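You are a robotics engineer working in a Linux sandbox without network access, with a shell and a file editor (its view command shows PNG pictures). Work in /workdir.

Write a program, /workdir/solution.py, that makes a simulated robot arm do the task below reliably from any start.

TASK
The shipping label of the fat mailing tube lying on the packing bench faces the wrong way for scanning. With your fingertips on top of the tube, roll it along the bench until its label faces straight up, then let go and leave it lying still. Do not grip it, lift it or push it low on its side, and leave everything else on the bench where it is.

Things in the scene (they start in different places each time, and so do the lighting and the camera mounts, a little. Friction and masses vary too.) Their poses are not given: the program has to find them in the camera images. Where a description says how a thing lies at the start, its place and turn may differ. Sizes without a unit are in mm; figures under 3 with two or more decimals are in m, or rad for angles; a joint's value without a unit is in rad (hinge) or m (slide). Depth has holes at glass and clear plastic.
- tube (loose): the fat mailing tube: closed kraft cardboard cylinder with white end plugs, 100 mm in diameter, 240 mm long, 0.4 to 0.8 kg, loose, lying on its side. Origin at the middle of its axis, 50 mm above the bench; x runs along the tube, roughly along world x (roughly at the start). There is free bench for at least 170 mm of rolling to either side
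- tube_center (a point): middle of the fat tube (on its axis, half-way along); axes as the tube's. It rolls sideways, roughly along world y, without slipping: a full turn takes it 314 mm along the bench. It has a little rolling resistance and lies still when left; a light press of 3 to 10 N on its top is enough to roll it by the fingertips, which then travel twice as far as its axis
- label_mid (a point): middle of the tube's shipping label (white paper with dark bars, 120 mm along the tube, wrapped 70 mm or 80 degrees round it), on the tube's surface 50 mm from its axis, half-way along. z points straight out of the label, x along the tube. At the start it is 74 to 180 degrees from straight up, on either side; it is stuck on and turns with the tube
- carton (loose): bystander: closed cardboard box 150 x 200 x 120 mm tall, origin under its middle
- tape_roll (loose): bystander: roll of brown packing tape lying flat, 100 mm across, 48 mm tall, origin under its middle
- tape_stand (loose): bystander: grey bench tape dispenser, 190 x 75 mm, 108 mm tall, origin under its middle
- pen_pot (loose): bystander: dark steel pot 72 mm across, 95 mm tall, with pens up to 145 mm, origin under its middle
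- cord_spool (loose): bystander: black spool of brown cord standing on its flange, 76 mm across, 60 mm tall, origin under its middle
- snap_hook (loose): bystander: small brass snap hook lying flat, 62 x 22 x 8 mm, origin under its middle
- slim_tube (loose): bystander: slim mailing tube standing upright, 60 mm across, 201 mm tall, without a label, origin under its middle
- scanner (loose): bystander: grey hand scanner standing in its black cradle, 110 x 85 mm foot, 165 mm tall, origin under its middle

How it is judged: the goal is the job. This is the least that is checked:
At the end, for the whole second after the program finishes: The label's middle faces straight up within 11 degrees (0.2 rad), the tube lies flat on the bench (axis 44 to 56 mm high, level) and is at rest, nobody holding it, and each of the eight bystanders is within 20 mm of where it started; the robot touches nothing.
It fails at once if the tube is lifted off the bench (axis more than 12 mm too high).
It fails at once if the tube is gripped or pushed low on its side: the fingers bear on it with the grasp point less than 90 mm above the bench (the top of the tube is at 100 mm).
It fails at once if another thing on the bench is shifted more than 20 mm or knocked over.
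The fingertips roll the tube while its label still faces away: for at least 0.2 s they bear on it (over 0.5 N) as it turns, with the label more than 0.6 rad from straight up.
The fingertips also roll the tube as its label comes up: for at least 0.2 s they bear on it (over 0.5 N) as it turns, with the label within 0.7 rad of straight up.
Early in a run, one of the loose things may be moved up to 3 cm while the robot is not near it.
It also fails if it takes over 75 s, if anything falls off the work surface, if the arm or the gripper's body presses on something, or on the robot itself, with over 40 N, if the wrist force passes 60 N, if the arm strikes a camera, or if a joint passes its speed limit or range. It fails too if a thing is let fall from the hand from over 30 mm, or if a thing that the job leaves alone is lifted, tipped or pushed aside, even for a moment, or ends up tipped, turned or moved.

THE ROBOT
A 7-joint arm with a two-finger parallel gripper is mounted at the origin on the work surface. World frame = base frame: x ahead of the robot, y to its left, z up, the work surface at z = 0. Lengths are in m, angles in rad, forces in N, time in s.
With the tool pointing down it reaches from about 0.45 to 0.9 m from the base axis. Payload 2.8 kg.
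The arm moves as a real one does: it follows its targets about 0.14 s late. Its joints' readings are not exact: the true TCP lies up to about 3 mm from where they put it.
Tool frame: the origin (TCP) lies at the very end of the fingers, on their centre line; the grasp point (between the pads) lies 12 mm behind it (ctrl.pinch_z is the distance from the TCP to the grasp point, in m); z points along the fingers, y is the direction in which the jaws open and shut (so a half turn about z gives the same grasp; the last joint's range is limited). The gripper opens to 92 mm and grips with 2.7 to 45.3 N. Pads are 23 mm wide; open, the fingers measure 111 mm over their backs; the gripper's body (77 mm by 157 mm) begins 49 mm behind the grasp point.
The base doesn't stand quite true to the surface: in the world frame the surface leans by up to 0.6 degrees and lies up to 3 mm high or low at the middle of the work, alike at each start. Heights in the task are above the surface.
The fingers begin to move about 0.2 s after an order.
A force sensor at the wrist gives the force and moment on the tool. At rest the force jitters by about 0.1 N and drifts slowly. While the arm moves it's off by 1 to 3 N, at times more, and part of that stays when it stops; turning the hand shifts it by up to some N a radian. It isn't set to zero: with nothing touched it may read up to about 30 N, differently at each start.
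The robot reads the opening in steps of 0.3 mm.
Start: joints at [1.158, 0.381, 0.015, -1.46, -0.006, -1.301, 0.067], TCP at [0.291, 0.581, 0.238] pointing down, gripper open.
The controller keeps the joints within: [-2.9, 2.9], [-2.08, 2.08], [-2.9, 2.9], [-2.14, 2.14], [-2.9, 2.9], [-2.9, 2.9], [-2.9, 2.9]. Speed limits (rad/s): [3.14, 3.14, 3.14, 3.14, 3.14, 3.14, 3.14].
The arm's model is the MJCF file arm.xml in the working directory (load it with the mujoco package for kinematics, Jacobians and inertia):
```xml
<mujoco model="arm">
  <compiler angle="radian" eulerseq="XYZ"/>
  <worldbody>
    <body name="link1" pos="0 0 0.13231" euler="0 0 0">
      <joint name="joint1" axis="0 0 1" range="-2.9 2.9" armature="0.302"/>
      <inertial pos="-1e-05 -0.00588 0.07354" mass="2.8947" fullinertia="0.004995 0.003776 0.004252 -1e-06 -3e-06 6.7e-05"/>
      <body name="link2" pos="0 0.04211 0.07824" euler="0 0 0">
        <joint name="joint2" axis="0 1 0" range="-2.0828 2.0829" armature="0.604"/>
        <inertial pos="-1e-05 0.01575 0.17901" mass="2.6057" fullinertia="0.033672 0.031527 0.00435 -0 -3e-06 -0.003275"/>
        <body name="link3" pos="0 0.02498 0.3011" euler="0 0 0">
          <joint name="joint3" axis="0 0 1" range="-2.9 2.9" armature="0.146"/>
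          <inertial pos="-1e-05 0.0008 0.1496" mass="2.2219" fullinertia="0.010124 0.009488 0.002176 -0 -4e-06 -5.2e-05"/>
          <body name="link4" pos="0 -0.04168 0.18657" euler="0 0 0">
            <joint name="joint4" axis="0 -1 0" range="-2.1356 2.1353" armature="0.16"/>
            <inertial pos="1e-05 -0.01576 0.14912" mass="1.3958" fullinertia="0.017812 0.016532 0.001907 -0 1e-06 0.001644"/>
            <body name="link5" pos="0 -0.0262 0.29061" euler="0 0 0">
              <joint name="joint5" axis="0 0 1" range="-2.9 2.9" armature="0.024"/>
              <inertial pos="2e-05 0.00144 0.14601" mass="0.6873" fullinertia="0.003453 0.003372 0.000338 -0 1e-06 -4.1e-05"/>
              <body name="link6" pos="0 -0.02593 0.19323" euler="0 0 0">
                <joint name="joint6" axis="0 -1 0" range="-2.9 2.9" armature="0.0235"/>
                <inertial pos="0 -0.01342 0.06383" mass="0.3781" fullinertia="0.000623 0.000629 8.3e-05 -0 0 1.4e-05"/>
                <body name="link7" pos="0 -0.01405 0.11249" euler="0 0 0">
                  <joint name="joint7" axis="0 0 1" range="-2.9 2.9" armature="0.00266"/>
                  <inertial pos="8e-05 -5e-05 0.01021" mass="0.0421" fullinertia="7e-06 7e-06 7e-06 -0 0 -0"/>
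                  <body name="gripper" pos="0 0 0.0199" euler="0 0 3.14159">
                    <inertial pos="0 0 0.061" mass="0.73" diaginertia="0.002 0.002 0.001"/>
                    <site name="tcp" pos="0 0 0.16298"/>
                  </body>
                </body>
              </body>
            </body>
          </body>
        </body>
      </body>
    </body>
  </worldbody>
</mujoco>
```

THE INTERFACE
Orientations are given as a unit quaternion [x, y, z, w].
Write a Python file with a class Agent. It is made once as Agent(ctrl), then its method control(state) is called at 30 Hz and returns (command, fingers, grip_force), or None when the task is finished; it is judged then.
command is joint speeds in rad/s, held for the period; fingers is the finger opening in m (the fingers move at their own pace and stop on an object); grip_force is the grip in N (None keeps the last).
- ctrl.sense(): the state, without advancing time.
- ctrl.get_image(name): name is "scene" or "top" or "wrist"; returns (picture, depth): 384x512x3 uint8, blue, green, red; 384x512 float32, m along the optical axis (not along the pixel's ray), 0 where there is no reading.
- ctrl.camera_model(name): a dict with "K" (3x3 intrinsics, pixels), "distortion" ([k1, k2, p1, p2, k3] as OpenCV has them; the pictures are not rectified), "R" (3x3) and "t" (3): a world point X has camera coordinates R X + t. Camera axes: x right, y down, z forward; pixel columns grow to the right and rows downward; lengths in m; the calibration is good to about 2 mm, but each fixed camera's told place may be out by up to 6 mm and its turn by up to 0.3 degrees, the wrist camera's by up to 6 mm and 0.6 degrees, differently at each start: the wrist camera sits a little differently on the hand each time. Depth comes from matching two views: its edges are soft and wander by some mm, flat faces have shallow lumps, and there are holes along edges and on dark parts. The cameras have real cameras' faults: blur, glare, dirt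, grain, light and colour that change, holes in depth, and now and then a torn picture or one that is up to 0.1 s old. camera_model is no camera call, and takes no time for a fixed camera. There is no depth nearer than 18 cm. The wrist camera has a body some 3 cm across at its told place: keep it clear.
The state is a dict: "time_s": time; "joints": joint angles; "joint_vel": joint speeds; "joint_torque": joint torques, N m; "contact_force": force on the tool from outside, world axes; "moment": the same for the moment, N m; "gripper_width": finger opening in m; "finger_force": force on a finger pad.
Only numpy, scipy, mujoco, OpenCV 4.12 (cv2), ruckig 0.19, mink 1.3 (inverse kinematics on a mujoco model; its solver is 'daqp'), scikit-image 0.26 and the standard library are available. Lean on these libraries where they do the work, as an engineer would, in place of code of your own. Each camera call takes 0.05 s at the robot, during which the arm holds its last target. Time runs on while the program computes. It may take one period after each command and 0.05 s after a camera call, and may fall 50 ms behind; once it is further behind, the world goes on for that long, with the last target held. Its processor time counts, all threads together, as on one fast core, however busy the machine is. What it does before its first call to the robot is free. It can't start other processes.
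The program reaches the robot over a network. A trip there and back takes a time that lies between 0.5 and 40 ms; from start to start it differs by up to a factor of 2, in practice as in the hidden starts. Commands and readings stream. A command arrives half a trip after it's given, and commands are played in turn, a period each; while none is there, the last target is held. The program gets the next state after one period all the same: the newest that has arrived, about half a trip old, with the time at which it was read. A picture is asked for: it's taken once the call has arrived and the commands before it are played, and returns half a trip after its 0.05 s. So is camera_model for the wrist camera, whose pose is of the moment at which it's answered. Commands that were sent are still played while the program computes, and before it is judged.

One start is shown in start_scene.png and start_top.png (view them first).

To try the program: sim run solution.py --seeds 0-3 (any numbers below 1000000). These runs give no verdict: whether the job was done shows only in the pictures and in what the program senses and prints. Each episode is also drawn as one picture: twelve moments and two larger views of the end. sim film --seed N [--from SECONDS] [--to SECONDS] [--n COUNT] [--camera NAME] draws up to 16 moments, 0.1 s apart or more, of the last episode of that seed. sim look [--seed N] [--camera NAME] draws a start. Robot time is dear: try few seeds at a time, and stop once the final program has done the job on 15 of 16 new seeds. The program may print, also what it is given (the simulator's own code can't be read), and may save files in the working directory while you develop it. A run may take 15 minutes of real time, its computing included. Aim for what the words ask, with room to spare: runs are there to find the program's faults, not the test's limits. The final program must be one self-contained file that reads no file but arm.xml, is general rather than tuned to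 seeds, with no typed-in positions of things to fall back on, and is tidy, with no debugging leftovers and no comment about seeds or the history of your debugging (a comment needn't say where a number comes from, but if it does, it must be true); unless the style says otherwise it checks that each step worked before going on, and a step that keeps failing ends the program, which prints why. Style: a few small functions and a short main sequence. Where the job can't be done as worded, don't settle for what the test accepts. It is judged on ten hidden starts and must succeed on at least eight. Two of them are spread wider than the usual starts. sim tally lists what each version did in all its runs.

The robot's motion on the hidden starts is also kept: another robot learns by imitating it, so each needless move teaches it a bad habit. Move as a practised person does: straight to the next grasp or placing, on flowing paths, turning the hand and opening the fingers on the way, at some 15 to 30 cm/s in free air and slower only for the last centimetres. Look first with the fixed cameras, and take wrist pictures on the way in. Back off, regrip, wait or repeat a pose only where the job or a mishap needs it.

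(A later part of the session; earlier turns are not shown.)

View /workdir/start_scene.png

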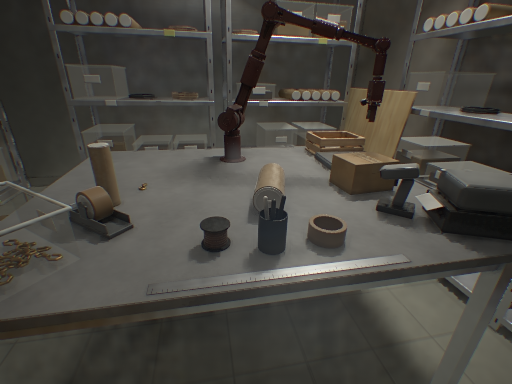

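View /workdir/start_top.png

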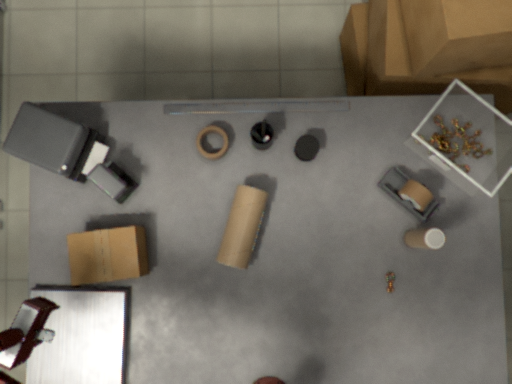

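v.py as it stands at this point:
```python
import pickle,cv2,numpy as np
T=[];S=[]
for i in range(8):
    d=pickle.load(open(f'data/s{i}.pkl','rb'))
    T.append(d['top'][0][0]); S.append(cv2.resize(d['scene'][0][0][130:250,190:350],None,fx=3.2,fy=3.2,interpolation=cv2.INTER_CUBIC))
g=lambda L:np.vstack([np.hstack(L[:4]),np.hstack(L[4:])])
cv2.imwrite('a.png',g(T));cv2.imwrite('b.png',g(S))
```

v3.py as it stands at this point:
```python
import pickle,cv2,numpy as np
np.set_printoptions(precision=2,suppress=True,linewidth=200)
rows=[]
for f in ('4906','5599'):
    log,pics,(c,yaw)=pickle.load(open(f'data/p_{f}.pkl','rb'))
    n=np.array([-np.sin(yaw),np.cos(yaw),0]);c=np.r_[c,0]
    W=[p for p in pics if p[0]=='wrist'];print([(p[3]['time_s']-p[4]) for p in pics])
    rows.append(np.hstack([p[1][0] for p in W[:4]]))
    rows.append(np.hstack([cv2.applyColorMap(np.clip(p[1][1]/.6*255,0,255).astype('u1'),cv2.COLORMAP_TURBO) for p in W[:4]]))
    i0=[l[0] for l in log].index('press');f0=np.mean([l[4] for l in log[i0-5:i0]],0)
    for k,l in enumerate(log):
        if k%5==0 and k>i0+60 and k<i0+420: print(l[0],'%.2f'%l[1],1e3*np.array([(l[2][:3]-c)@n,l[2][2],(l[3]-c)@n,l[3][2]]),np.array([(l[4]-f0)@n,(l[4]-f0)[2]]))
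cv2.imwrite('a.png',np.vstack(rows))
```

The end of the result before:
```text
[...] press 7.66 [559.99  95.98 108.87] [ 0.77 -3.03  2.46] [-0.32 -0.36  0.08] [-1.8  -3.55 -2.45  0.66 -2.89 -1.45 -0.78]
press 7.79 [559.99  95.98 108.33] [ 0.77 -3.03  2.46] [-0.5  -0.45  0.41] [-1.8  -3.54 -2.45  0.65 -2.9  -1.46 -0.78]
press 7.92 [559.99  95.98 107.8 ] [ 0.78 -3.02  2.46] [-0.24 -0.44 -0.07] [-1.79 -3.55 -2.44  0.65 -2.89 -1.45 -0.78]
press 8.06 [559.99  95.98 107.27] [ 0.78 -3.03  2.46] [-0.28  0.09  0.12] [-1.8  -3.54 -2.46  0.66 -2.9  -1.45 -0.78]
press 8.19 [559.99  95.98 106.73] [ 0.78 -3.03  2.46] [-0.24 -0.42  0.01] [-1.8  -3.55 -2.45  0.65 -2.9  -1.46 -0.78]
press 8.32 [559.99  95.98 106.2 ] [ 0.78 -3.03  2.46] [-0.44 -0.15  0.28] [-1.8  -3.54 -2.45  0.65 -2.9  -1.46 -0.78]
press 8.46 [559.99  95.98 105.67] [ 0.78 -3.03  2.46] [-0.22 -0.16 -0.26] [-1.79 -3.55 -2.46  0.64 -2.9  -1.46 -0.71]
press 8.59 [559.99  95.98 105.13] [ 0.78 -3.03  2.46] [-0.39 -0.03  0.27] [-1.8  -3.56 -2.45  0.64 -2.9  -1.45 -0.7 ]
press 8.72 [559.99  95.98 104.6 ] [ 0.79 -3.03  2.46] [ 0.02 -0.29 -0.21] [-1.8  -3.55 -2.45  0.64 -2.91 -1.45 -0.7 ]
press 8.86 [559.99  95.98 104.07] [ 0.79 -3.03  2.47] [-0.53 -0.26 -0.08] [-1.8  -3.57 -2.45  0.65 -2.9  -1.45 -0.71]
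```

```bash
cd /workdir; cat > solution.py <<'E'
"""Roll the fat mailing tube with the fingertips until its label faces up.

The shut fingertips land just behind the tube's top and ride over it, pressing
lightly. They cannot slide on it, so one stroke turns it about a quarter turn;
between strokes the wrist camera measures the tube and its label again.

Angles round the tube count from straight up, positive towards Tube.side (the
robot's left), so that rolling towards that side raises them.
"""
from dataclasses import dataclass

import cv2
import mink
import mujoco
import numpy as np
from ruckig import InputParameter, OutputParameter, Result, Ruckig
from scipy.ndimage import uniform_filter1d
from scipy.optimize import least_squares

DT = 1 / 30
UP = np.array([0.0, 0.0, 1.0])

RADIUS, HALF_LENGTH = 0.05, 0.12
LABEL_DEGREES = 80
ANGLES = np.radians(np.arange(-180, 180))
TOLERANCE = np.radians(5)

TIP = 0.010                     # half width of the flat under the fingertips
MAX_STROKE = np.radians(95)
MAX_STROKES = 7
PRESS = 7.0                     # N
PRESS_GAIN = 0.0007             # m/s of rise for each N of excess press
FREE_SPEED, ROLL_SPEED, TOUCH_SPEED = 0.25, 0.06, 0.012
LAG_TICKS = 5                   # the arm follows its targets about this late
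HOVER = 0.10                    # above the axis: the tube stays in the wrist camera's depth range
MIN_REACH = 0.455
OPEN, SHUT = 0.092, 0.0


class Failure(Exception):
    """The job cannot go on; the message says why."""


@dataclass
class Tube:
    centre: np.ndarray
    yaw: float

    @property
    def axis(self):
        return np.array([np.cos(self.yaw), np.sin(self.yaw), 0.0])

    @property
    def side(self):
        return np.cross(UP, self.axis)

    def local(self, points):
        return (points - self.centre) @ np.array([self.axis, self.side, UP]).T

    def world(self, along, across, up):
        return self.centre + along * self.axis + across * self.side + up * UP


# ---------------------------------------------------------------- seeing

class View:
    """A picture, its camera model, and the world points of every second pixel."""

    def __init__(self, picture, depth, model, rays):
        self.picture, self.depth, self.model = picture, depth, model
        self.eye = -model["R"].T @ model["t"]
        self.valid = depth[::2, ::2] > 0
        self.points = (rays * depth[::2, ::2, None]) @ model["R"] + self.eye


def pixel_rays(model):
    pixels = np.dstack(np.meshgrid(np.arange(0.0, 512, 2), np.arange(0.0, 384, 2)))
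    flat = cv2.undistortPoints(pixels.reshape(-1, 1, 2), model["K"], model["distortion"])
    return np.dstack([flat.reshape(pixels.shape), np.ones(pixels.shape[:2])])


def morph(mask, operation, size):
    return cv2.morphologyEx(mask.astype(np.uint8), operation, np.ones((size, size), np.uint8))


def bench_heights(view):
    """Height of each point above the plane fitted to the bench."""
    z = view.points[..., 2]
    basis = np.dstack([view.points[..., :2], np.ones_like(z)])
    heights = z
    for band in (0.025, 0.008):
        flat = view.valid & (abs(heights) < band)
        heights = z - basis @ np.linalg.lstsq(basis[flat][::7], z[flat][::7], rcond=None)[0]
    return np.where(view.valid, heights, 0.0)


def find_tube(view, heights):
    """The patch of the tube's height and outline in the top view, or None."""
    band = (heights > 0.065) & (heights < 0.115)
    count, labels = cv2.connectedComponents(morph(morph(band, cv2.MORPH_CLOSE, 3), cv2.MORPH_OPEN, 5))
    best, best_error = None, 0.06
    for index in range(1, count):
        points = view.points[(labels == index) & band]
        if len(points) < 100:
            continue
        spread, axes = np.linalg.eigh(np.cov(points[:, :2].T))
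        error = abs(np.sqrt(12 * spread) - [2 * RADIUS, 2 * HALF_LENGTH]).sum()
        if error < best_error:
            centre = np.append(points[:, :2].mean(0), RADIUS)
            best, best_error = Tube(centre, np.arctan(axes[1, 1] / axes[0, 1])), error
    return best


def fit_tube(view, guess):
    """Fit the cylinder to the depth points round a guess; None if it is not there."""
    local = guess.local(view.points)
    near = view.valid & (abs(local - [0, 0, 0.025]) < [HALF_LENGTH + 0.05, RADIUS + 0.05, 0.05]).all(-1)
    count, labels, stats, _ = cv2.connectedComponentsWithStats(near.astype(np.uint8))
    if count < 2:
        return None
    points = local[labels == 1 + stats[1:, cv2.CC_STAT_AREA].argmax()]
    body = points[abs(points[:, 0]) < HALF_LENGTH - 0.03]
    if len(body) < 40:
        return None
    body = body[::len(body) // 800 + 1]

    def gaps(p, pts):
        return np.hypot(pts[:, 1] - p[0] - p[2] * pts[:, 0], pts[:, 2] - p[1]) - RADIUS

    sight = -guess.local(view.eye)[1:]
    start = np.median(body[:, 1:], 0) + 0.8 * RADIUS * sight / np.linalg.norm(sight)
    fit = least_squares(gaps, [*start, 0.0], loss="soft_l1", f_scale=0.002, args=(body,), ftol=1e-4)
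    if np.median(abs(fit.fun)) > 0.005 or abs(fit.x[1]) > 0.025:
        return None
    # Slide the guess along the axis no further than the visible ends demand.
    crown = points[(abs(gaps(fit.x, points)) < 0.006) & (points[:, 2] > fit.x[1]), 0]
    low, high = np.percentile(crown, [0.5, 99.5])
    least, most = high - HALF_LENGTH, low + HALF_LENGTH
    along = (low + high) / 2 if most - least < 0.012 else np.clip(0.0, least, most)
    across, up, slope = fit.x
    return Tube(guess.world(along, across + slope * along, up), guess.yaw + np.arctan(slope))


def label_scores(view, tube):
    """How well each of ANGLES suits the label's middle, in pixels of evidence.

    Each line along the tube votes: for the label if its middle lacks the brown
    of its two ends, against if it is as brown, and not at all if it is hidden.
    """
    ends = np.linspace(0.072, 0.108, 6)
    stations = np.r_[-ends, ends, np.linspace(-0.048, 0.048, 16)]
    normals = np.outer(np.sin(ANGLES), tube.side) + np.outer(np.cos(ANGLES), UP)
    sight = view.eye - tube.centre - RADIUS * normals
    facing = (normals * sight).sum(1) / (sight ** 2).sum(1)
    front = facing > 0
    model = view.model
    skin = tube.centre + RADIUS * normals[front, None] + stations[:, None] * tube.axis
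    skin = skin @ model["R"].T + model["t"]
    pixels = cv2.projectPoints(skin.reshape(-1, 3), np.zeros(3), np.zeros(3), model["K"], model["distortion"])[0]
    pixels = pixels.reshape(*skin.shape[:2], 2).astype(np.float32)

    blind = morph(morph(view.depth == 0, cv2.MORPH_OPEN, 5), cv2.MORPH_DILATE, 9)
    depth = cv2.remap(view.depth, pixels, None, cv2.INTER_NEAREST)
    clear = cv2.remap(1 - blind, pixels, None, cv2.INTER_NEAREST) > 0
    clear &= (depth == 0) | (depth > skin[..., 2] - 0.04)

    bench = view.valid & (abs(view.points[..., 2]) < 0.02)
    grey = np.median(view.picture[::2, ::2][bench][::5], 0) + 1.0
    colour = cv2.remap(view.picture, pixels, None, cv2.INTER_LINEAR) / grey
    brown = (colour[..., 2] - colour[..., 0]) * clear
    at_end = abs(stations) > 0.06
    counts = [clear[:, part].sum(1) for part in (at_end, ~at_end)]
    end, middle = (brown[:, part].sum(1) / np.maximum(n, 1) for part, n in zip((at_end, ~at_end), counts))
    usable = (counts[0] >= 3) & (counts[1] >= 4)
    votes = np.zeros(len(ANGLES))
    if usable.any():
        vote = (0.55 * end - middle) / max(np.percentile(end[usable], 75), 0.05)
        votes[front] = usable * np.clip(vote, -0.5, 0.5)
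    votes *= facing * model["K"][0, 0] * RADIUS * np.radians(1)
    return LABEL_DEGREES * uniform_filter1d(votes, LABEL_DEGREES + 1, mode="wrap")


def find_obstacles(view, heights, tube):
    """Points (x, y, height) of everything else that stands on the bench."""
    raised = morph(heights > 0.018, cv2.MORPH_OPEN, 2) > 0
    own = (abs(tube.local(view.points)[..., :2]) < [HALF_LENGTH + 0.015, RADIUS + 0.02]).all(-1)
    return np.dstack([view.points[..., :2], heights])[raised & ~own]


# ---------------------------------------------------------------- planning

def free_roll(tube, obstacles, direction):
    """The angle that the tube can roll one way before it or the hand meets something."""
    along, across, _ = tube.local(obstacles).T
    ahead = direction * across - RADIUS - 0.03 * (obstacles[:, 2] > 0.14)
    in_lane = np.sort(ahead[(abs(along) < HALF_LENGTH) & (direction * across > 0)])
    return in_lane[2] / RADIUS if len(in_lane) > 2 else np.inf


def plan_stroke(scores, tube, obstacles):
    """The signed angle of the next stroke, the shortest way that is free."""
    likely = ANGLES[scores > scores.max() - 0.4]
    options = []
    for direction in (1, -1):
        needs = (-direction * likely) % (2 * np.pi)
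        room = free_roll(tube, obstacles, direction)
        options.append((needs.mean() + 10 * (needs > room).mean(), direction, needs, room))
    _, direction, needs, room = min(options, key=lambda option: option[0])
    if needs.min() > room + TOLERANCE:
        raise Failure("other things block the tube's way on both sides")
    if np.ptp(needs) > np.radians(25):
        angle = min(needs.min(), MAX_STROKE)
    else:
        angle = needs.mean() / np.ceil(needs.mean() / MAX_STROKE)
    return direction * min(angle, room)


def ride(turn):
    """Where fingertips that roll without slip are, `turn` after passing over the axis.

    Returns their lead over the axis, their height above it, and the lean of the
    press, which points at the tube's line of contact with the bench.
    """
    flat = np.clip(turn, -TIP / RADIUS, TIP / RADIUS)
    edge = turn - flat
    return RADIUS * (flat + np.sin(edge)), RADIUS * np.cos(edge), edge / 2


TURNS = np.linspace(-1.5, 1.5, 301)
LEADS = ride(TURNS)[0]
TRAVELS = RADIUS * TURNS + LEADS


def stroke_pose(tube, angle, height):
    """The hand's pose over the start of a stroke: mid-tube, or further out if reach demands."""
    lead = ride(-angle / 2)[0]
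    path = np.linspace(lead, RADIUS * angle - lead, 5)
    for along in np.arange(0.0, 0.081, 0.01):
        if min(np.hypot(*tube.world(along, across, 0)[:2]) for across in path) > MIN_REACH:
            break
    return np.r_[tube.world(along, lead, height), tube.yaw, 0.0]


# ---------------------------------------------------------------- moving

class Hand:
    """The commanded hand pose (x, y, z, yaw, tilt) and its kinematics."""

    def __init__(self):
        self.model = mujoco.MjModel.from_xml_path("arm.xml")
        self.data = mujoco.MjData(self.model)
        self.config = mink.Configuration(self.model)
        self.tool = mink.FrameTask("tcp", "site", position_cost=1.0, orientation_cost=0.3)
        self.posture = mink.PostureTask(self.model, cost=[0, 0, 0.02, 0, 0.02, 0, 0])
        self.posture.set_target(np.zeros(7))
        self.limits = [mink.ConfigurationLimit(self.model, min_distance_from_limits=0.03)]
        self.pose, self.velocity, self.acceleration = np.zeros((3, 5))
        self.fingers = OPEN

    def start(self, joints):
        self.config.update(joints)
        position, rotation = self.forward(joints)
        self.pose = np.r_[position, np.arctan2(rotation[1, 1], rotation[0, 1]), 0.0]

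    def forward(self, joints):
        self.data.qpos[:] = joints
        mujoco.mj_kinematics(self.model, self.data)
        return self.data.site_xpos[0].copy(), self.data.site_xmat[0].reshape(3, 3).copy()

    def joint_speeds(self):
        """The speeds that take the joints' targets to the pose in one period."""
        yaw, tilt = self.pose[3:]
        down = mink.SO3.from_matrix(np.array([[0.0, 1, 0], [1, 0, 0], [0, 0, -1]]))
        rotation = mink.SO3.from_z_radians(yaw) @ mink.SO3.from_x_radians(-tilt) @ down
        self.tool.set_target(mink.SE3.from_rotation_and_translation(rotation, self.pose[:3]))
        speeds = mink.solve_ik(self.config, [self.tool, self.posture], DT, "daqp", 1e-5, limits=self.limits)
        speeds /= max(1.0, abs(speeds).max() / 2.0)
        self.config.integrate_inplace(speeds, DT)
        return speeds

    def move(self, goal, end_velocity=(0, 0, 0), speed=FREE_SPEED, acceleration=0.7):
        """Glide from the present motion to a pose, one period for each yield."""
        planner, plan, step = Ruckig(5, DT), InputParameter(5), OutputParameter(5)
        plan.current_position, plan.current_velocity = self.pose, self.velocity
        plan.current_acceleration = self.acceleration
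        plan.target_position, plan.target_velocity = goal, [*end_velocity, 0, 0]
        plan.max_velocity = [speed] * 3 + [1.0] * 2
        plan.max_acceleration = [acceleration] * 3 + [3.0] * 2
        plan.max_jerk = [4.0] * 3 + [15.0] * 2
        result = Result.Working
        while result == Result.Working:
            result = planner.update(plan, step)
            step.pass_to_input(plan)
            self.pose, self.velocity, self.acceleration = np.array(
                [step.new_position, step.new_velocity, step.new_acceleration])
            yield

    def halt(self):
        self.velocity, self.acceleration = np.zeros((2, 5))


class Agent:
    def __init__(self, ctrl):
        self.hand = Hand()
        self.ctrl = ctrl
        self.state = ctrl.sense()
        self.hand.start(self.state["joints"])
        self.cameras = {name: ctrl.camera_model(name) for name in ("top", "scene", "wrist")}
        self.rays = {name: pixel_rays(model) for name, model in self.cameras.items()}
        position, rotation = self.hand.forward(self.state["joints"])
        wrist = self.cameras["wrist"]
        self.mount = wrist["R"] @ rotation, wrist["R"] @ position + wrist["t"]
        self.tube = self.obstacles = None
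        self.scores = np.zeros(len(ANGLES))
        self.forces = []
        self.tare = 0.0
        self.job = self.main()

    def control(self, state):
        self.state = state
        self.forces.append(state["contact_force"][2])
        try:
            next(self.job)
        except StopIteration:
            return None
        except Failure as failure:
            print("Giving up:", failure)
            return None
        return self.hand.joint_speeds(), self.hand.fingers, 10.0

    def tcp(self):
        return self.hand.forward(self.state["joints"])[0]

    def press(self):
        return self.forces[-1] - self.tare

    def snap(self, name):
        picture, depth = self.ctrl.get_image(name)
        model = self.cameras[name]
        if name == "wrist":
            state = self.ctrl.sense()
            position, rotation = self.hand.forward(state["joints"] - 0.05 * state["joint_vel"])
            rotation = self.mount[0] @ rotation.T
            model = dict(model, R=rotation, t=self.mount[1] - rotation @ position)
        return View(picture, depth, model, self.rays[name])

    def survey(self):
        """Find the tube, the bystanders and what shows of the label with the fixed cameras."""
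        for _ in range(4):
            top = self.snap("top")
            heights = bench_heights(top)
            self.tube = find_tube(top, heights)
            if self.tube:
                break
        else:
            raise Failure("the top camera does not find the tube")
        self.obstacles = find_obstacles(top, heights, self.tube)
        for view in (top, self.snap("scene")):
            tube = fit_tube(view, self.tube)
            if tube:
                self.scores += label_scores(view, tube)

    def label_seen(self):
        return self.scores.max() > 0.6

    def glance(self):
        """Swing in with the hand tilted, to see low down on the tube's near side."""
        tube = self.tube
        yield from self.hand.move(np.r_[tube.world(-0.05, 0.20, 0.145), tube.yaw, 0.35], -0.15 * tube.side)
        view = self.snap("wrist")
        tube = fit_tube(view, tube)
        if tube:
            self.tube = Tube(np.append(tube.centre[:2], RADIUS), tube.yaw)
            self.scores += label_scores(view, tube)

    def measure(self, rolled):
        """Measure the tube from above; a sight of the label replaces what was believed."""
        for _ in range(3):
            yield
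        for _ in range(4):
            view = self.snap("wrist")
            tube = fit_tube(view, self.tube)
            if tube:
                break
        else:
            raise Failure("the wrist camera does not find the tube")
        if rolled:
            self.shift_label(self.tube.local(tube.centre)[1] / RADIUS)
        self.tube = tube
        scores = label_scores(view, tube)
        self.scores = scores if scores.max() > 3.0 else self.scores + scores

    def shift_label(self, angle):
        self.scores = np.roll(self.scores, round(np.degrees(angle)))

    def label_angle(self):
        return ANGLES[self.scores.argmax()]

    def touch(self, angle):
        """Come down on the tube just behind its top; True once the fingertips bear on it."""
        hand, tube = self.hand, self.tube
        self.tare = np.mean(self.forces[-3:])
        goal = stroke_pose(tube, angle, ride(angle / 2)[1])
        for _ in hand.move(goal + [0, 0, 0.008, 0, 0], -TOUCH_SPEED * UP):
            if self.press() > PRESS:
                break
            yield
        hand.halt()
        while self.press() < 3.0:
            if hand.pose[2] < goal[2] - 0.010:
                return False
            hand.pose[2] -= TOUCH_SPEED * DT
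            yield
        return True

    def roll(self, angle):
        """Ride over the tube's top, holding the press, until it has turned by the angle."""
        hand, tube = self.hand, self.tube
        origin = self.tcp()
        first = np.interp(tube.local(origin)[1], LEADS, TURNS)
        last = np.clip(first + angle, -0.55 * MAX_STROKE, 0.55 * MAX_STROKE)
        begin, end = np.interp([first, last], TURNS, TRAVELS)
        goal = hand.pose.copy()
        goal[:3] += ((origin - goal[:3]) @ tube.side + end - begin) * tube.side
        height, steps, turn, slack = hand.pose[2], [], first, 0
        for _ in hand.move(goal, speed=ROLL_SPEED, acceleration=0.15):
            steps.append(hand.velocity[:3] @ tube.side * DT)
            travel = begin + (self.tcp() - origin) @ tube.side + sum(steps[-LAG_TICKS:])
            turn = np.interp(travel, TRAVELS, TURNS)
            height += PRESS_GAIN * (self.press() - PRESS) * DT - np.tan(ride(turn)[2]) * steps[-1]
            hand.pose[2] = height
            slack = slack + 1 if self.press() < 1.0 else 0
            if slack > 10 or self.press() > 30 or height < tube.centre[2] + 0.032:
                print("Stroke cut short: the fingertips no longer ride on the tube")
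                break
            yield
        hand.halt()
        self.tube = Tube(tube.world(0, RADIUS * (turn - first), 0), tube.yaw)
        self.shift_label(turn - first)
        yield from self.let_go(ride(turn)[2])

    def let_go(self, lean):
        """Ease off along the line of the press, so that the tube gets no push, and rise clear."""
        hand = self.hand
        away = np.sin(lean) * self.tube.side + np.cos(lean) * UP
        for _ in range(LAG_TICKS):
            yield
        yield from hand.move(hand.pose + np.r_[0.005 * away, 0, 0], 0.02 * away, speed=0.021, acceleration=0.06)
        for _ in hand.move(np.r_[hand.pose[:2], self.tube.centre[2] + HOVER, hand.pose[3:]]):
            yield
            if hand.pose[2] > self.tube.centre[2] + RADIUS + 0.006:
                break

    def hover_pose(self):
        """Above the next stroke's start, or straight up if the label should be there."""
        if self.label_seen() and abs(self.label_angle()) < 2 * TOLERANCE:
            return np.r_[self.hand.pose[:2], self.tube.centre[2] + HOVER, self.hand.pose[3:]]
        return stroke_pose(self.tube, plan_stroke(self.scores, self.tube, self.obstacles), HOVER)

    def main(self):
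        self.survey()
        if not self.label_seen():
            yield from self.glance()
        self.hand.fingers = SHUT
        for strokes in range(MAX_STROKES + 1):
            yield from self.hand.move(self.hover_pose())
            yield from self.measure(rolled=strokes > 0)
            if self.label_seen() and abs(self.label_angle()) <= TOLERANCE:
                print(f"Done in {strokes} strokes: label {np.degrees(self.label_angle()):.0f} degrees from straight up")
                return
            if strokes == MAX_STROKES or self.state["time_s"] > 62:
                raise Failure(f"the label is still not up after {strokes} strokes")
            angle = plan_stroke(self.scores, self.tube, self.obstacles)
            if (yield from self.touch(angle)):
                yield from self.roll(angle)
            else:
                print("The fingertips missed the tube")
                yield from self.let_go(0.0)
E
cat > off.py <<'E'
import pickle,time,glob
from solution import *
np.set_printoptions(precision=3,suppress=True,linewidth=200)
def summ(s):
    l=np.degrees(ANGLES[s>s.max()-.4])%360
    return 'max %.2f at %d [%d..%d]'%(s.max(),np.degrees(ANGLES[s.argmax()])%360,l.min(),l.max())
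V=lambda im,m:View(*im,m,pixel_rays(m))
if __name__=='__main__':
  for i in range(8):
    d=pickle.load(open(f'data/s{i}.pkl','rb'))
    for k in range(2):
        top=V(d['top'][k],d['top_m']);sc=V(d['scene'][k],d['scene_m']);t0=time.time()
        h=bench_heights(top);t=find_tube(top,h);ob=find_obstacles(top,h,t)
        o=[];S=0
        for v in (top,sc):
            f=fit_tube(v,t)
            if f: s=label_scores(v,f);S=S+s;o.append(str(t.local(f.centre))+summ(s))
            else:o.append('nofit')
        print(i,t.centre[:2],'%.0f'%np.degrees(t.yaw),[round(free_roll(t,ob,d)*50) for d in (1,-1)],o,summ(S),'%.3f'%(time.time()-t0))
  for f in ('4906','5599'):
    log,pics,(c,yaw)=pickle.load(open(f'data/p_{f}.pkl','rb'));t=Tube(np.r_[c,.05],yaw)
    for nm,im,m,st,tt in pics:
        v=V(im,m);t0=time.time();g=fit_tube(v,t)
        if g: print(nm,g.centre,summ(label_scores(v,g)),'%.3f'%(time.time()-t0));t=g if nm=='wrist' else t
        else: print(nm,'nofit')
E
OMP_NUM_THREADS=1 python off.py
```

```text
0 [ 0.557 -0.106] 2 [61, 181] ['[ 0.    -0.003  0.007]max 0.01 at 123 [106..265]', '[-0.006 -0.005  0.011]max 0.00 at 112 [75..274]'] max 0.01 at 123 [106..260] 0.100
0 [ 0.558 -0.108] 3 [64, 189] ['[-0.003 -0.002  0.006]max 0.07 at 118 [104..264]', '[-0.002 -0.004  0.011]max 0.00 at 180 [68..269]'] max 0.07 at 118 [104..258] 0.068
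1 [0.588 0.173] 16 [136, 70] ['[-0.     0.003  0.008]max 0.00 at 180 [99..259]', '[ 0.006 -0.007 -0.004]max 1.16 at 225 [213..237]'] max 1.16 at 225 [213..236] 0.059
1 [0.586 0.173] 17 [134, 81] ['[0.001 0.002 0.008]max 0.00 at 180 [101..260]', '[ 0.011 -0.008 -0.003]max 1.44 at 228 [218..251]'] max 1.44 at 228 [218..245] 0.061
2 [ 0.564 -0.055] -25 [271, 361] ['[-0.    -0.001  0.006]max 0.00 at 131 [109..261]', '[-0.007 -0.003  0.   ]max 0.00 at 180 [123..306]'] max 0.00 at 180 [124..261] 0.055
2 [ 0.564 -0.055] -26 [269, 362] ['[ 0.    -0.001  0.007]max 0.00 at 131 [107..261]', '[-0.004 -0.003  0.   ]max 0.00 at 180 [124..306]'] max 0.00 at 180 [125..261] 0.057
3 [ 0.41  -0.123] 1 [86, 24] ['[-0.    -0.003  0.009]max 0.00 at 180 [111..260]', '[0.004 0.003 0.001]max 0.06 at 268 [72..289]'] max 0.00 at 180 [111..261] 0.065
3 [ 0.413 -0.122] 1 [84, 221] ['[ 0.    -0.004  0.008]max 0.00 at 180 [110..260]', '[-0.001  0.001  0.001]max 0.02 at 268 [71..289]'] max 0.00 at 180 [110..260] 0.066
4 [ 0.49  -0.032] 8 [357, 290] ['[ 0.003 -0.002  0.001]max 0.00 at 180 [105..261]', '[ 0.013 -0.004  0.008]max 0.00 at 92 [59..247]'] max 0.00 at 180 [105..246] 0.064
4 [ 0.492 -0.032] 7 [360, 294] ['[ 0.    -0.     0.001]max 0.00 at 130 [103..258]', '[ 0.004 -0.004  0.008]max 0.00 at 92 [59..247]'] max 0.00 at 130 [103..245] 0.058
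5 [0.561 0.096] -2 [190, 22] ['[0.003 0.003 0.006]max 0.00 at 126 [96..280]', '[ 0.004 -0.     0.002]max 1.37 at 274 [264..282]'] max 1.29 at 273 [265..278] 0.060
5 [0.56  0.096] -2 [191, 21] ['[0.003 0.003 0.006]max 0.00 at 234 [97..281]', '[0.001 0.    0.001]max 1.31 at 274 [264..282]'] max 1.25 at 273 [265..279] 0.064
6 [ 0.488 -0.019] 15 [343, 349] ['[-0.001 -0.     0.009]max 2.46 at 76 [69..83]', '[0.005 0.004 0.002]max 0.00 at 79 [29..227]'] max 2.45 at 76 [69..83] 0.067
6 [ 0.485 -0.02 ] 15 [346, 351] ['[-0.    -0.001  0.008]max 2.25 at 78 [72..85]', '[0.007 0.004 0.002]max 0.00 at 180 [46..230]'] max 2.25 at 78 [72..85] 0.060
7 [0.505 0.031] 32 [299, 233] ['[-0.002 -0.001  0.003]max 0.00 at 128 [105..260]', '[0.01  0.003 0.006]max 0.28 at 207 [49..221]'] max 0.28 at 207 [115..221] 0.066
7 [0.504 0.032] 33 [358, 232] ['[-0.001 -0.001  0.002]max 0.00 at 180 [103..257]', '[0.005 0.002 0.007]max 0.27 at 205 [46..219]'] max 0.27 at 205 [113..219] 0.066
top [ 0.493 -0.034  0.051] max 0.00 at 130 [105..261] 0.027
scene [ 0.497 -0.035  0.059] max 0.00 at 91 [59..244] 0.024
wrist [ 0.496 -0.037  0.049] max 0.09 at 162 [151..346] 0.032
wrist [ 0.504 -0.043  0.053] max 0.00 at 180 [0..359] 0.028
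wrist [ 0.516 -0.042  0.049] max 0.00 at 139 [125..273] 0.030
top [ 0.516 -0.041  0.05 ] max 0.00 at 180 [108..262] 0.023
wrist [ 0.514 -0.028  0.049] max 0.00 at 155 [137..354] 0.032
wrist [ 0.513 -0.028  0.049] max 0.00 at 180 [124..272] 0.025
top [ 0.513 -0.026  0.05 ] max 0.37 at 14 [7..240] 0.028
scene [ 0.519 -0.03   0.058] max 0.00 at 91 [59..246] 0.026
top [0.564 0.099 0.055] max 0.00 at 180 [96..280] 0.021
scene [0.561 0.097 0.052] max 1.50 at 274 [265..282] 0.022
wrist [0.561 0.1   0.049] max 0.00 at 180 [158..345] 0.027
wrist [0.561 0.1   0.053] max 0.00 at 180 [0..359] 0.029
wrist [0.538 0.113 0.051] max 0.65 at 274 [269..278] 0.031
top [0.538 0.114 0.061] max 1.88 at 5 [0..359] 0.028
wrist [0.539 0.154 0.051] max 13.66 at 322 [321..323] 0.029
wrist [0.54  0.154 0.051] max 24.07 at 322 [322..323] 0.024
top nofit
scene [0.537 0.149 0.052] max 3.26 at 325 [315..336] 0.021
```

```bash
cd /workdir; cat > v5.py <<'E'
from off import *
def unwrap(v,t):
    xs=np.linspace(-.13,.13,130);th=np.radians(np.arange(-160,160))
    nr=np.outer(np.sin(th),t.side)+np.outer(np.cos(th),UP)
    P=t.centre+RADIUS*nr[:,None]+xs[:,None]*t.axis
    m=v.model;px=cv2.projectPoints(P.reshape(-1,3)@m['R'].T+m['t'],np.zeros(3),np.zeros(3),m['K'],m['distortion'])[0].reshape(320,130,2).astype('f4')
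    im=cv2.remap(v.picture,px,None,cv2.INTER_LINEAR); im[(nr*(v.eye-t.centre-RADIUS*nr)).sum(1)<0]=0
    return cv2.resize(im,None,fx=1.9,fy=1.2)
A=[];B=[];C=[];D=[]
for i in range(8):
    d=pickle.load(open(f'data/s{i}.pkl','rb'))
    top=V(d['top'][0],d['top_m']);sc=V(d['scene'][0],d['scene_m'])
    h=bench_heights(top);t=find_tube(top,h);ob=find_obstacles(top,h,t)
    A.append(unwrap(top,fit_tube(top,t)));B.append(unwrap(sc,fit_tube(sc,t)))
    im=np.zeros((200,A[0].shape[1],3),'u1');L=t.local(ob)
    for (a,b,_),hh in zip(L,ob[:,2]): cv2.circle(im,(int(123-b*400),int(100-a*400)),1,(255,255,255) if hh>.03 else (0,0,255),-1)
    cv2.rectangle(im,(103,52),(143,148),(0,255,0));cv2.rectangle(im,(35,52),(211,148),(255,255,0));C.append(im)
    m=top.model;c=m['K']@(m['R']@t.centre+m['t']);c=(c/c[2]).astype(int)
    D.append(cv2.resize(top.picture[c[1]-50:c[1]+50,c[0]-35:c[0]+35],(A[0].shape[1],353),interpolation=cv2.INTER_NEAREST))
cv2.imwrite('a.png',np.vstack([np.hstack(x) for x in (A,B,C,D)]))
log,pics,(c,yaw)=pickle.load(open(f'data/p_4906.pkl','rb'))
cv2.imwrite('b.png',cv2.resize(pics[2][1][0][225:285,180:400],None,fx=6,fy=6,interpolation=cv2.INTER_NEAREST))
E
python v5.py
```

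View /workdir/a.png

View /workdir/b.png

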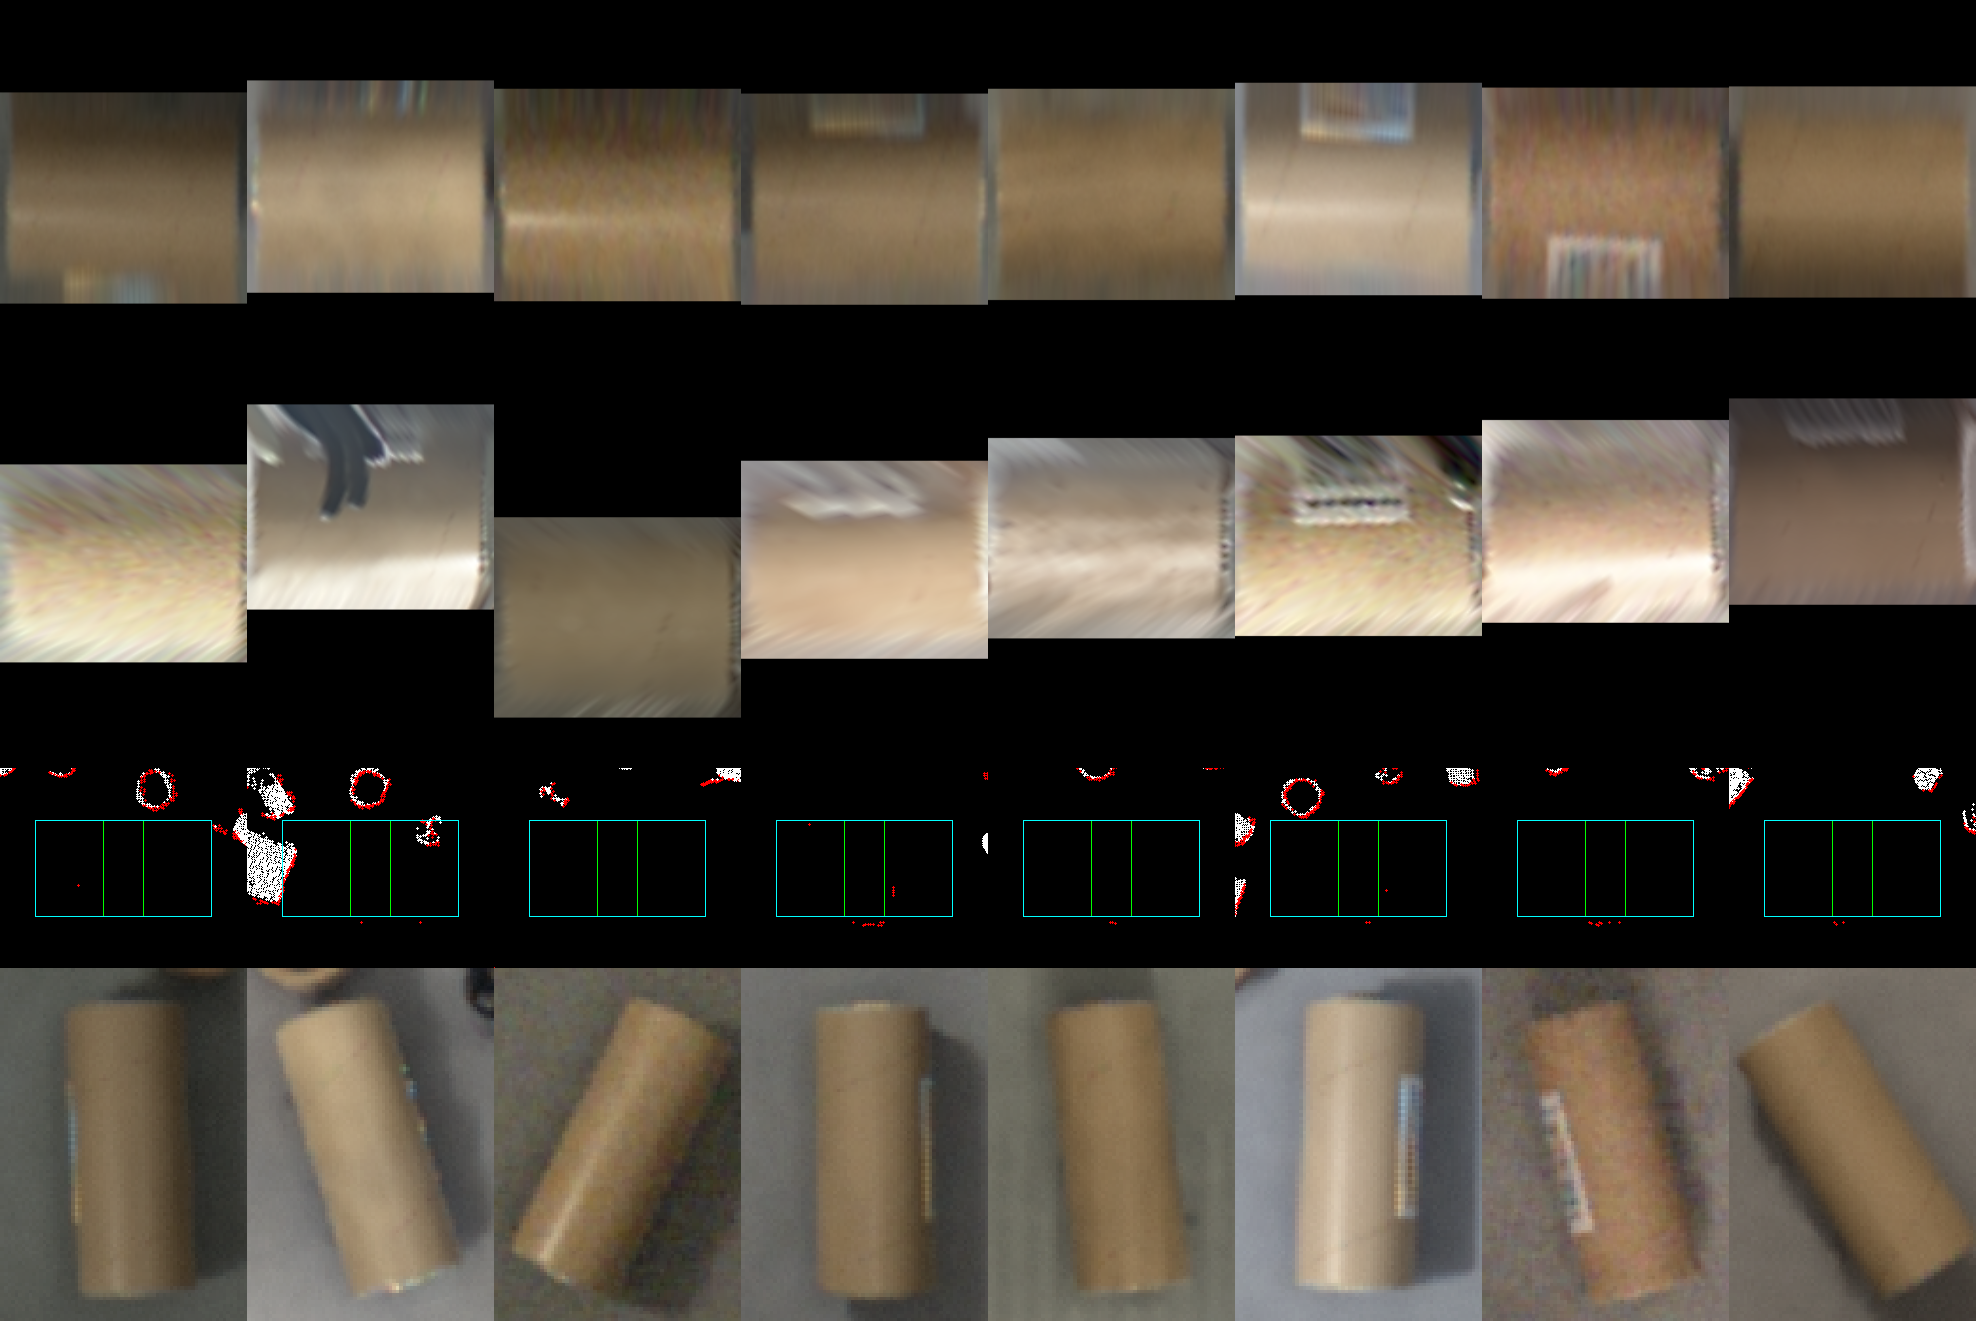

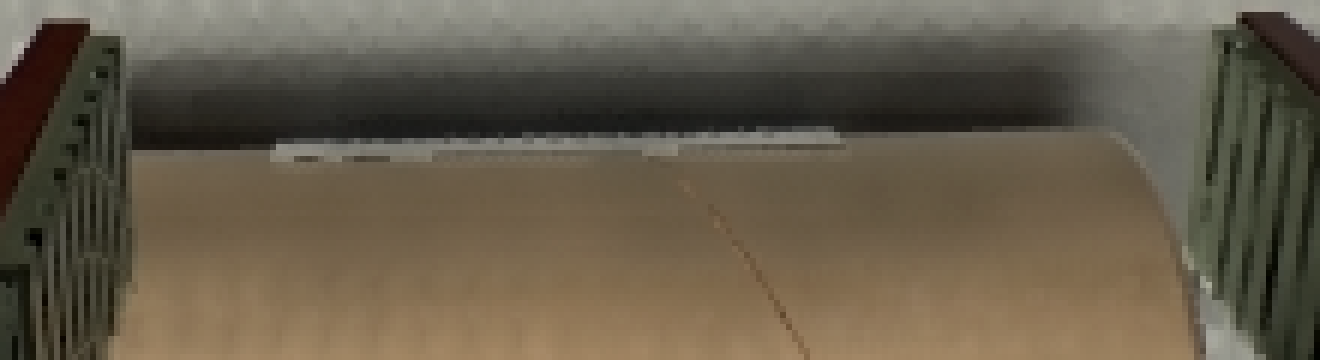

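```bash
cd /workdir; python - <<'E'
s=open('solution.py').read()
a=s.index('def label_scores');b=s.index('# ---------------------------------------------------------------- planning')
s=s[:a]+'''def skin_colours(view, tube, normals, stations):
    """Colours on a grid round and along the tube, with the bench as 1; NaN where hidden."""
    model = view.model
    skin = tube.centre + (RADIUS + 0.001) * normals[:, None] + stations[:, None] * tube.axis
    skin = skin @ model["R"].T + model["t"]
    pixels = cv2.projectPoints(skin.reshape(-1, 3), np.zeros(3), np.zeros(3), model["K"], model["distortion"])[0]
    pixels = pixels.reshape(*skin.shape[:2], 2).astype(np.float32)
    blind = morph(morph(view.depth == 0, cv2.MORPH_OPEN, 5), cv2.MORPH_DILATE, 9)
    depth = cv2.remap(view.depth, pixels, None, cv2.INTER_NEAREST)
    clear = cv2.remap(1 - blind, pixels, None, cv2.INTER_NEAREST) > 0
    clear &= (depth == 0) | (depth > skin[..., 2] - 0.04)
    colours = cv2.remap(view.picture, pixels, None, cv2.INTER_LINEAR) / view.bench_colour()
    return np.where(clear[..., None], colours, np.nan)


def line_means(values):
    """Mean of each row's known values; NaN for rows with too few."""
    count = np.isfinite(values).sum(1)
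    return np.nansum(values, 1) / np.where(count >= 3, count, np.nan)


def label_scores(view, tube):
    """How well each of ANGLES suits the label's middle, in pixels of evidence.

    Each line along the tube votes: for the label if its middle is less brown or
    clearly brighter than its ends, against if it is as brown, and not at all if
    it is hidden. Colour smears in the pictures, so slivers show only by brightness.
    """
    normals = np.outer(np.sin(ANGLES), tube.side) + np.outer(np.cos(ANGLES), UP)
    sight = view.eye - tube.centre - RADIUS * normals
    width = (normals * sight).sum(1) / (sight ** 2).sum(1) * view.model["K"][0, 0] * RADIUS * np.radians(1)
    front = width > 0
    ends = np.linspace(0.070, 0.100, 6)
    colours = skin_colours(view, tube, normals[front], np.r_[-ends, ends, np.linspace(-0.05, 0.05, 16)])
    blue, brown = colours[..., 0] + 0.05, colours[..., 2] - colours[..., 0]
    kraft = line_means(brown[:, :12])
    votes = np.zeros(len(ANGLES))
    if np.isfinite(kraft).any():
        pale = (0.55 * kraft - line_means(brown[:, 12:])) / max(np.nanpercentile(kraft, 75), 0.05)
        bright = line_means(blue[:, 12:]) / np.fmax(line_means(blue[:, :6]), line_means(blue[:, 6:12]))
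        vote = np.where(bright > 1.15, np.maximum(pale, 3 * (bright - 1.15)), pale)
        votes[front] = np.nan_to_num(np.clip(vote, -0.5, 0.5))
    return LABEL_DEGREES * uniform_filter1d(votes * width, LABEL_DEGREES + 1, mode="wrap")


def find_obstacles(view, heights, tube):
    """Points (x, y, height) of everything else on the bench; flat brass shows by its colour."""
    colours = cv2.blur(view.picture, (5, 5))[::2, ::2] / view.bench_colour()
    brass = (colours[..., 2] > 1.5 * colours[..., 0] + 0.1) & view.valid & (heights > -0.02)
    own = (abs(tube.local(view.points)[..., :2]) < [HALF_LENGTH + 0.005, RADIUS + 0.005]).all(-1)
    own = morph(own, cv2.MORPH_DILATE, 7) > 0
    return np.dstack([view.points[..., :2], heights])[((heights > 0.028) | brass) & ~own]


'''+s[b:]
s=s.replace('''@ model["R"] + self.eye
''','''@ model["R"] + self.eye

    def bench_colour(self):
        bench = self.valid & (abs(self.points[..., 2]) < 0.025)
        return np.median(self.picture[::2, ::2][bench][::5], 0) + 1.0
''')
s=s.replace("orientation_cost=0.3)","orientation_cost=[0.03, 0.3, 0.3])").replace("[0, 0, 0.02, 0, 0.02, 0, 0]","[0, 0, 0.003, 0, 0.003, 0, 0]").replace("min_distance_from_limits=0.03","min_distance_from_limits=0.05").replace("np.arange(0.0, 0.081, 0.01)","np.arange(0.0, 0.061, 0.01)")
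open('solution.py','w').write(s)
E
OMP_NUM_THREADS=1 python off.py; python v5.py; python -c "
import cv2;cv2.imwrite('a.png',cv2.imread('a.png')[768:968])"
```

View /workdir/a.png

```text
0 [ 0.557 -0.106] 2 [423, 188] ['[ 0.    -0.003  0.007]max 0.62 at 107 [101..119]', '[-0.006 -0.005  0.011]max 0.00 at 111 [74..275]'] max 0.62 at 107 [101..119] 0.079
0 [ 0.558 -0.108] 3 [428, 224] ['[-0.003 -0.002  0.006]max 0.56 at 108 [101..121]', '[-0.002 -0.004  0.011]max 0.00 at 180 [67..271]'] max 0.56 at 108 [101..121] 0.080
1 [0.588 0.173] 16 [137, 68] ['[-0.     0.003  0.008]max 0.00 at 180 [98..260]', '[ 0.006 -0.007 -0.004]max 1.51 at 226 [219..238]'] max 1.51 at 226 [219..238] 0.062
1 [0.586 0.173] 17 [136, 75] ['[0.001 0.002 0.008]max 0.00 at 124 [99..262]', '[ 0.011 -0.008 -0.003]max 1.52 at 228 [219..245]'] max 1.52 at 228 [219..244] 0.066
2 [ 0.564 -0.055] -25 [345, 296] ['[-0.    -0.001  0.006]max 0.00 at 180 [109..262]', '[-0.007 -0.003  0.   ]max 0.00 at 158 [122..308]'] max 0.00 at 158 [123..262] 0.064
2 [ 0.564 -0.055] -26 [275, 297] ['[ 0.    -0.001  0.007]max 0.00 at 180 [106..261]', '[-0.004 -0.003  0.   ]max 0.00 at 159 [122..308]'] max 0.00 at 180 [123..261] 0.063
3 [ 0.41  -0.123] 1 [443, 219] ['[-0.    -0.003  0.009]max 1.10 at 275 [269..282]', '[0.004 0.003 0.001]max 0.38 at 272 [94..290]'] max 1.44 at 275 [269..280] 0.059
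3 [ 0.413 -0.122] 1 [444, 221] ['[ 0.    -0.004  0.008]max 1.09 at 275 [269..282]', '[-0.001  0.001  0.001]max 0.33 at 273 [89..290]'] max 1.40 at 274 [270..280] 0.050
4 [ 0.49  -0.032] 8 [359, 292] ['[ 0.003 -0.002  0.001]max 0.00 at 130 [104..262]', '[ 0.013 -0.004  0.008]max 0.00 at 92 [58..249]'] max 0.00 at 130 [104..247] 0.061
4 [ 0.492 -0.032] 7 [364, 294] ['[ 0.    -0.     0.001]max 0.00 at 180 [102..260]', '[ 0.004 -0.004  0.008]max 0.00 at 92 [58..249]'] max 0.00 at 180 [102..247] 0.062
5 [0.561 0.096] -2 [190, 406] ['[0.003 0.003 0.006]max 2.72 at 278 [273..284]', '[ 0.004 -0.     0.002]max 1.95 at 277 [269..284]'] max 4.65 at 277 [274..281] 0.057
5 [0.56  0.096] -2 [191, 405] ['[0.003 0.003 0.006]max 2.77 at 278 [274..284]', '[0.001 0.    0.001]max 1.90 at 277 [270..284]'] max 4.63 at 277 [275..281] 0.058
6 [ 0.488 -0.019] 15 [366, 351] ['[-0.001 -0.     0.009]max 3.31 at 72 [68..77]', '[0.005 0.004 0.002]max 0.00 at 180 [27..229]'] max 3.31 at 72 [68..77] 0.054
6 [ 0.485 -0.02 ] 15 [348, 352] ['[-0.    -0.001  0.008]max 3.00 at 76 [71..80]', '[0.007 0.004 0.002]max 0.00 at 180 [29..232]'] max 3.00 at 76 [71..80] 0.057
7 [0.505 0.031] 32 [396, 378] ['[-0.002 -0.001  0.003]max 0.00 at 128 [104..262]', '[0.01  0.003 0.006]max 0.86 at 210 [203..222]'] max 0.86 at 210 [203..222] 0.057
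7 [0.504 0.032] 33 [365, 378] ['[-0.001 -0.001  0.002]max 0.00 at 180 [102..259]', '[0.005 0.002 0.007]max 0.88 at 209 [201..221]'] max 0.88 at 209 [201..221] 0.062
top [ 0.493 -0.034  0.051] max 0.00 at 130 [104..262] 0.023
scene [ 0.497 -0.035  0.059] max 0.00 at 91 [57..246] 0.025
wrist [ 0.496 -0.037  0.049] max 0.74 at 158 [149..164] 0.030
wrist [ 0.504 -0.043  0.053] max 0.00 at 180 [0..359] 0.027
wrist [ 0.516 -0.042  0.049] max 0.00 at 180 [123..276] 0.024
top [ 0.516 -0.041  0.05 ] max 0.15 at 19 [4..258] 0.023
wrist [ 0.514 -0.028  0.049] max 0.00 at 155 [133..354] 0.030
wrist [ 0.513 -0.028  0.049] max 0.00 at 138 [121..275] 0.025
top [ 0.513 -0.026  0.05 ] max 0.00 at 130 [0..359] 0.026
scene [ 0.519 -0.03   0.058] max 0.00 at 180 [58..248] 0.024
top [0.564 0.099 0.055] max 2.72 at 278 [273..284] 0.020
scene [0.561 0.097 0.052] max 1.94 at 276 [269..283] 0.017
wrist [0.561 0.1   0.049] max 23.97 at 72 [67..75] 0.026
wrist [0.561 0.1   0.053] max 1.42 at 53 [43..54] 0.028
wrist [0.538 0.113 0.051] max 2.41 at 278 [276..281] 0.022
top [0.538 0.114 0.061] max 2.47 at 320 [3..349] 0.025
wrist [0.539 0.154 0.051] max 16.00 at 323 [322..324] 0.028
wrist [0.54  0.154 0.051] max 28.25 at 323 [323..323] 0.024
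top nofit
scene [0.537 0.149 0.052] max 3.58 at 323 [314..330] 0.022
```

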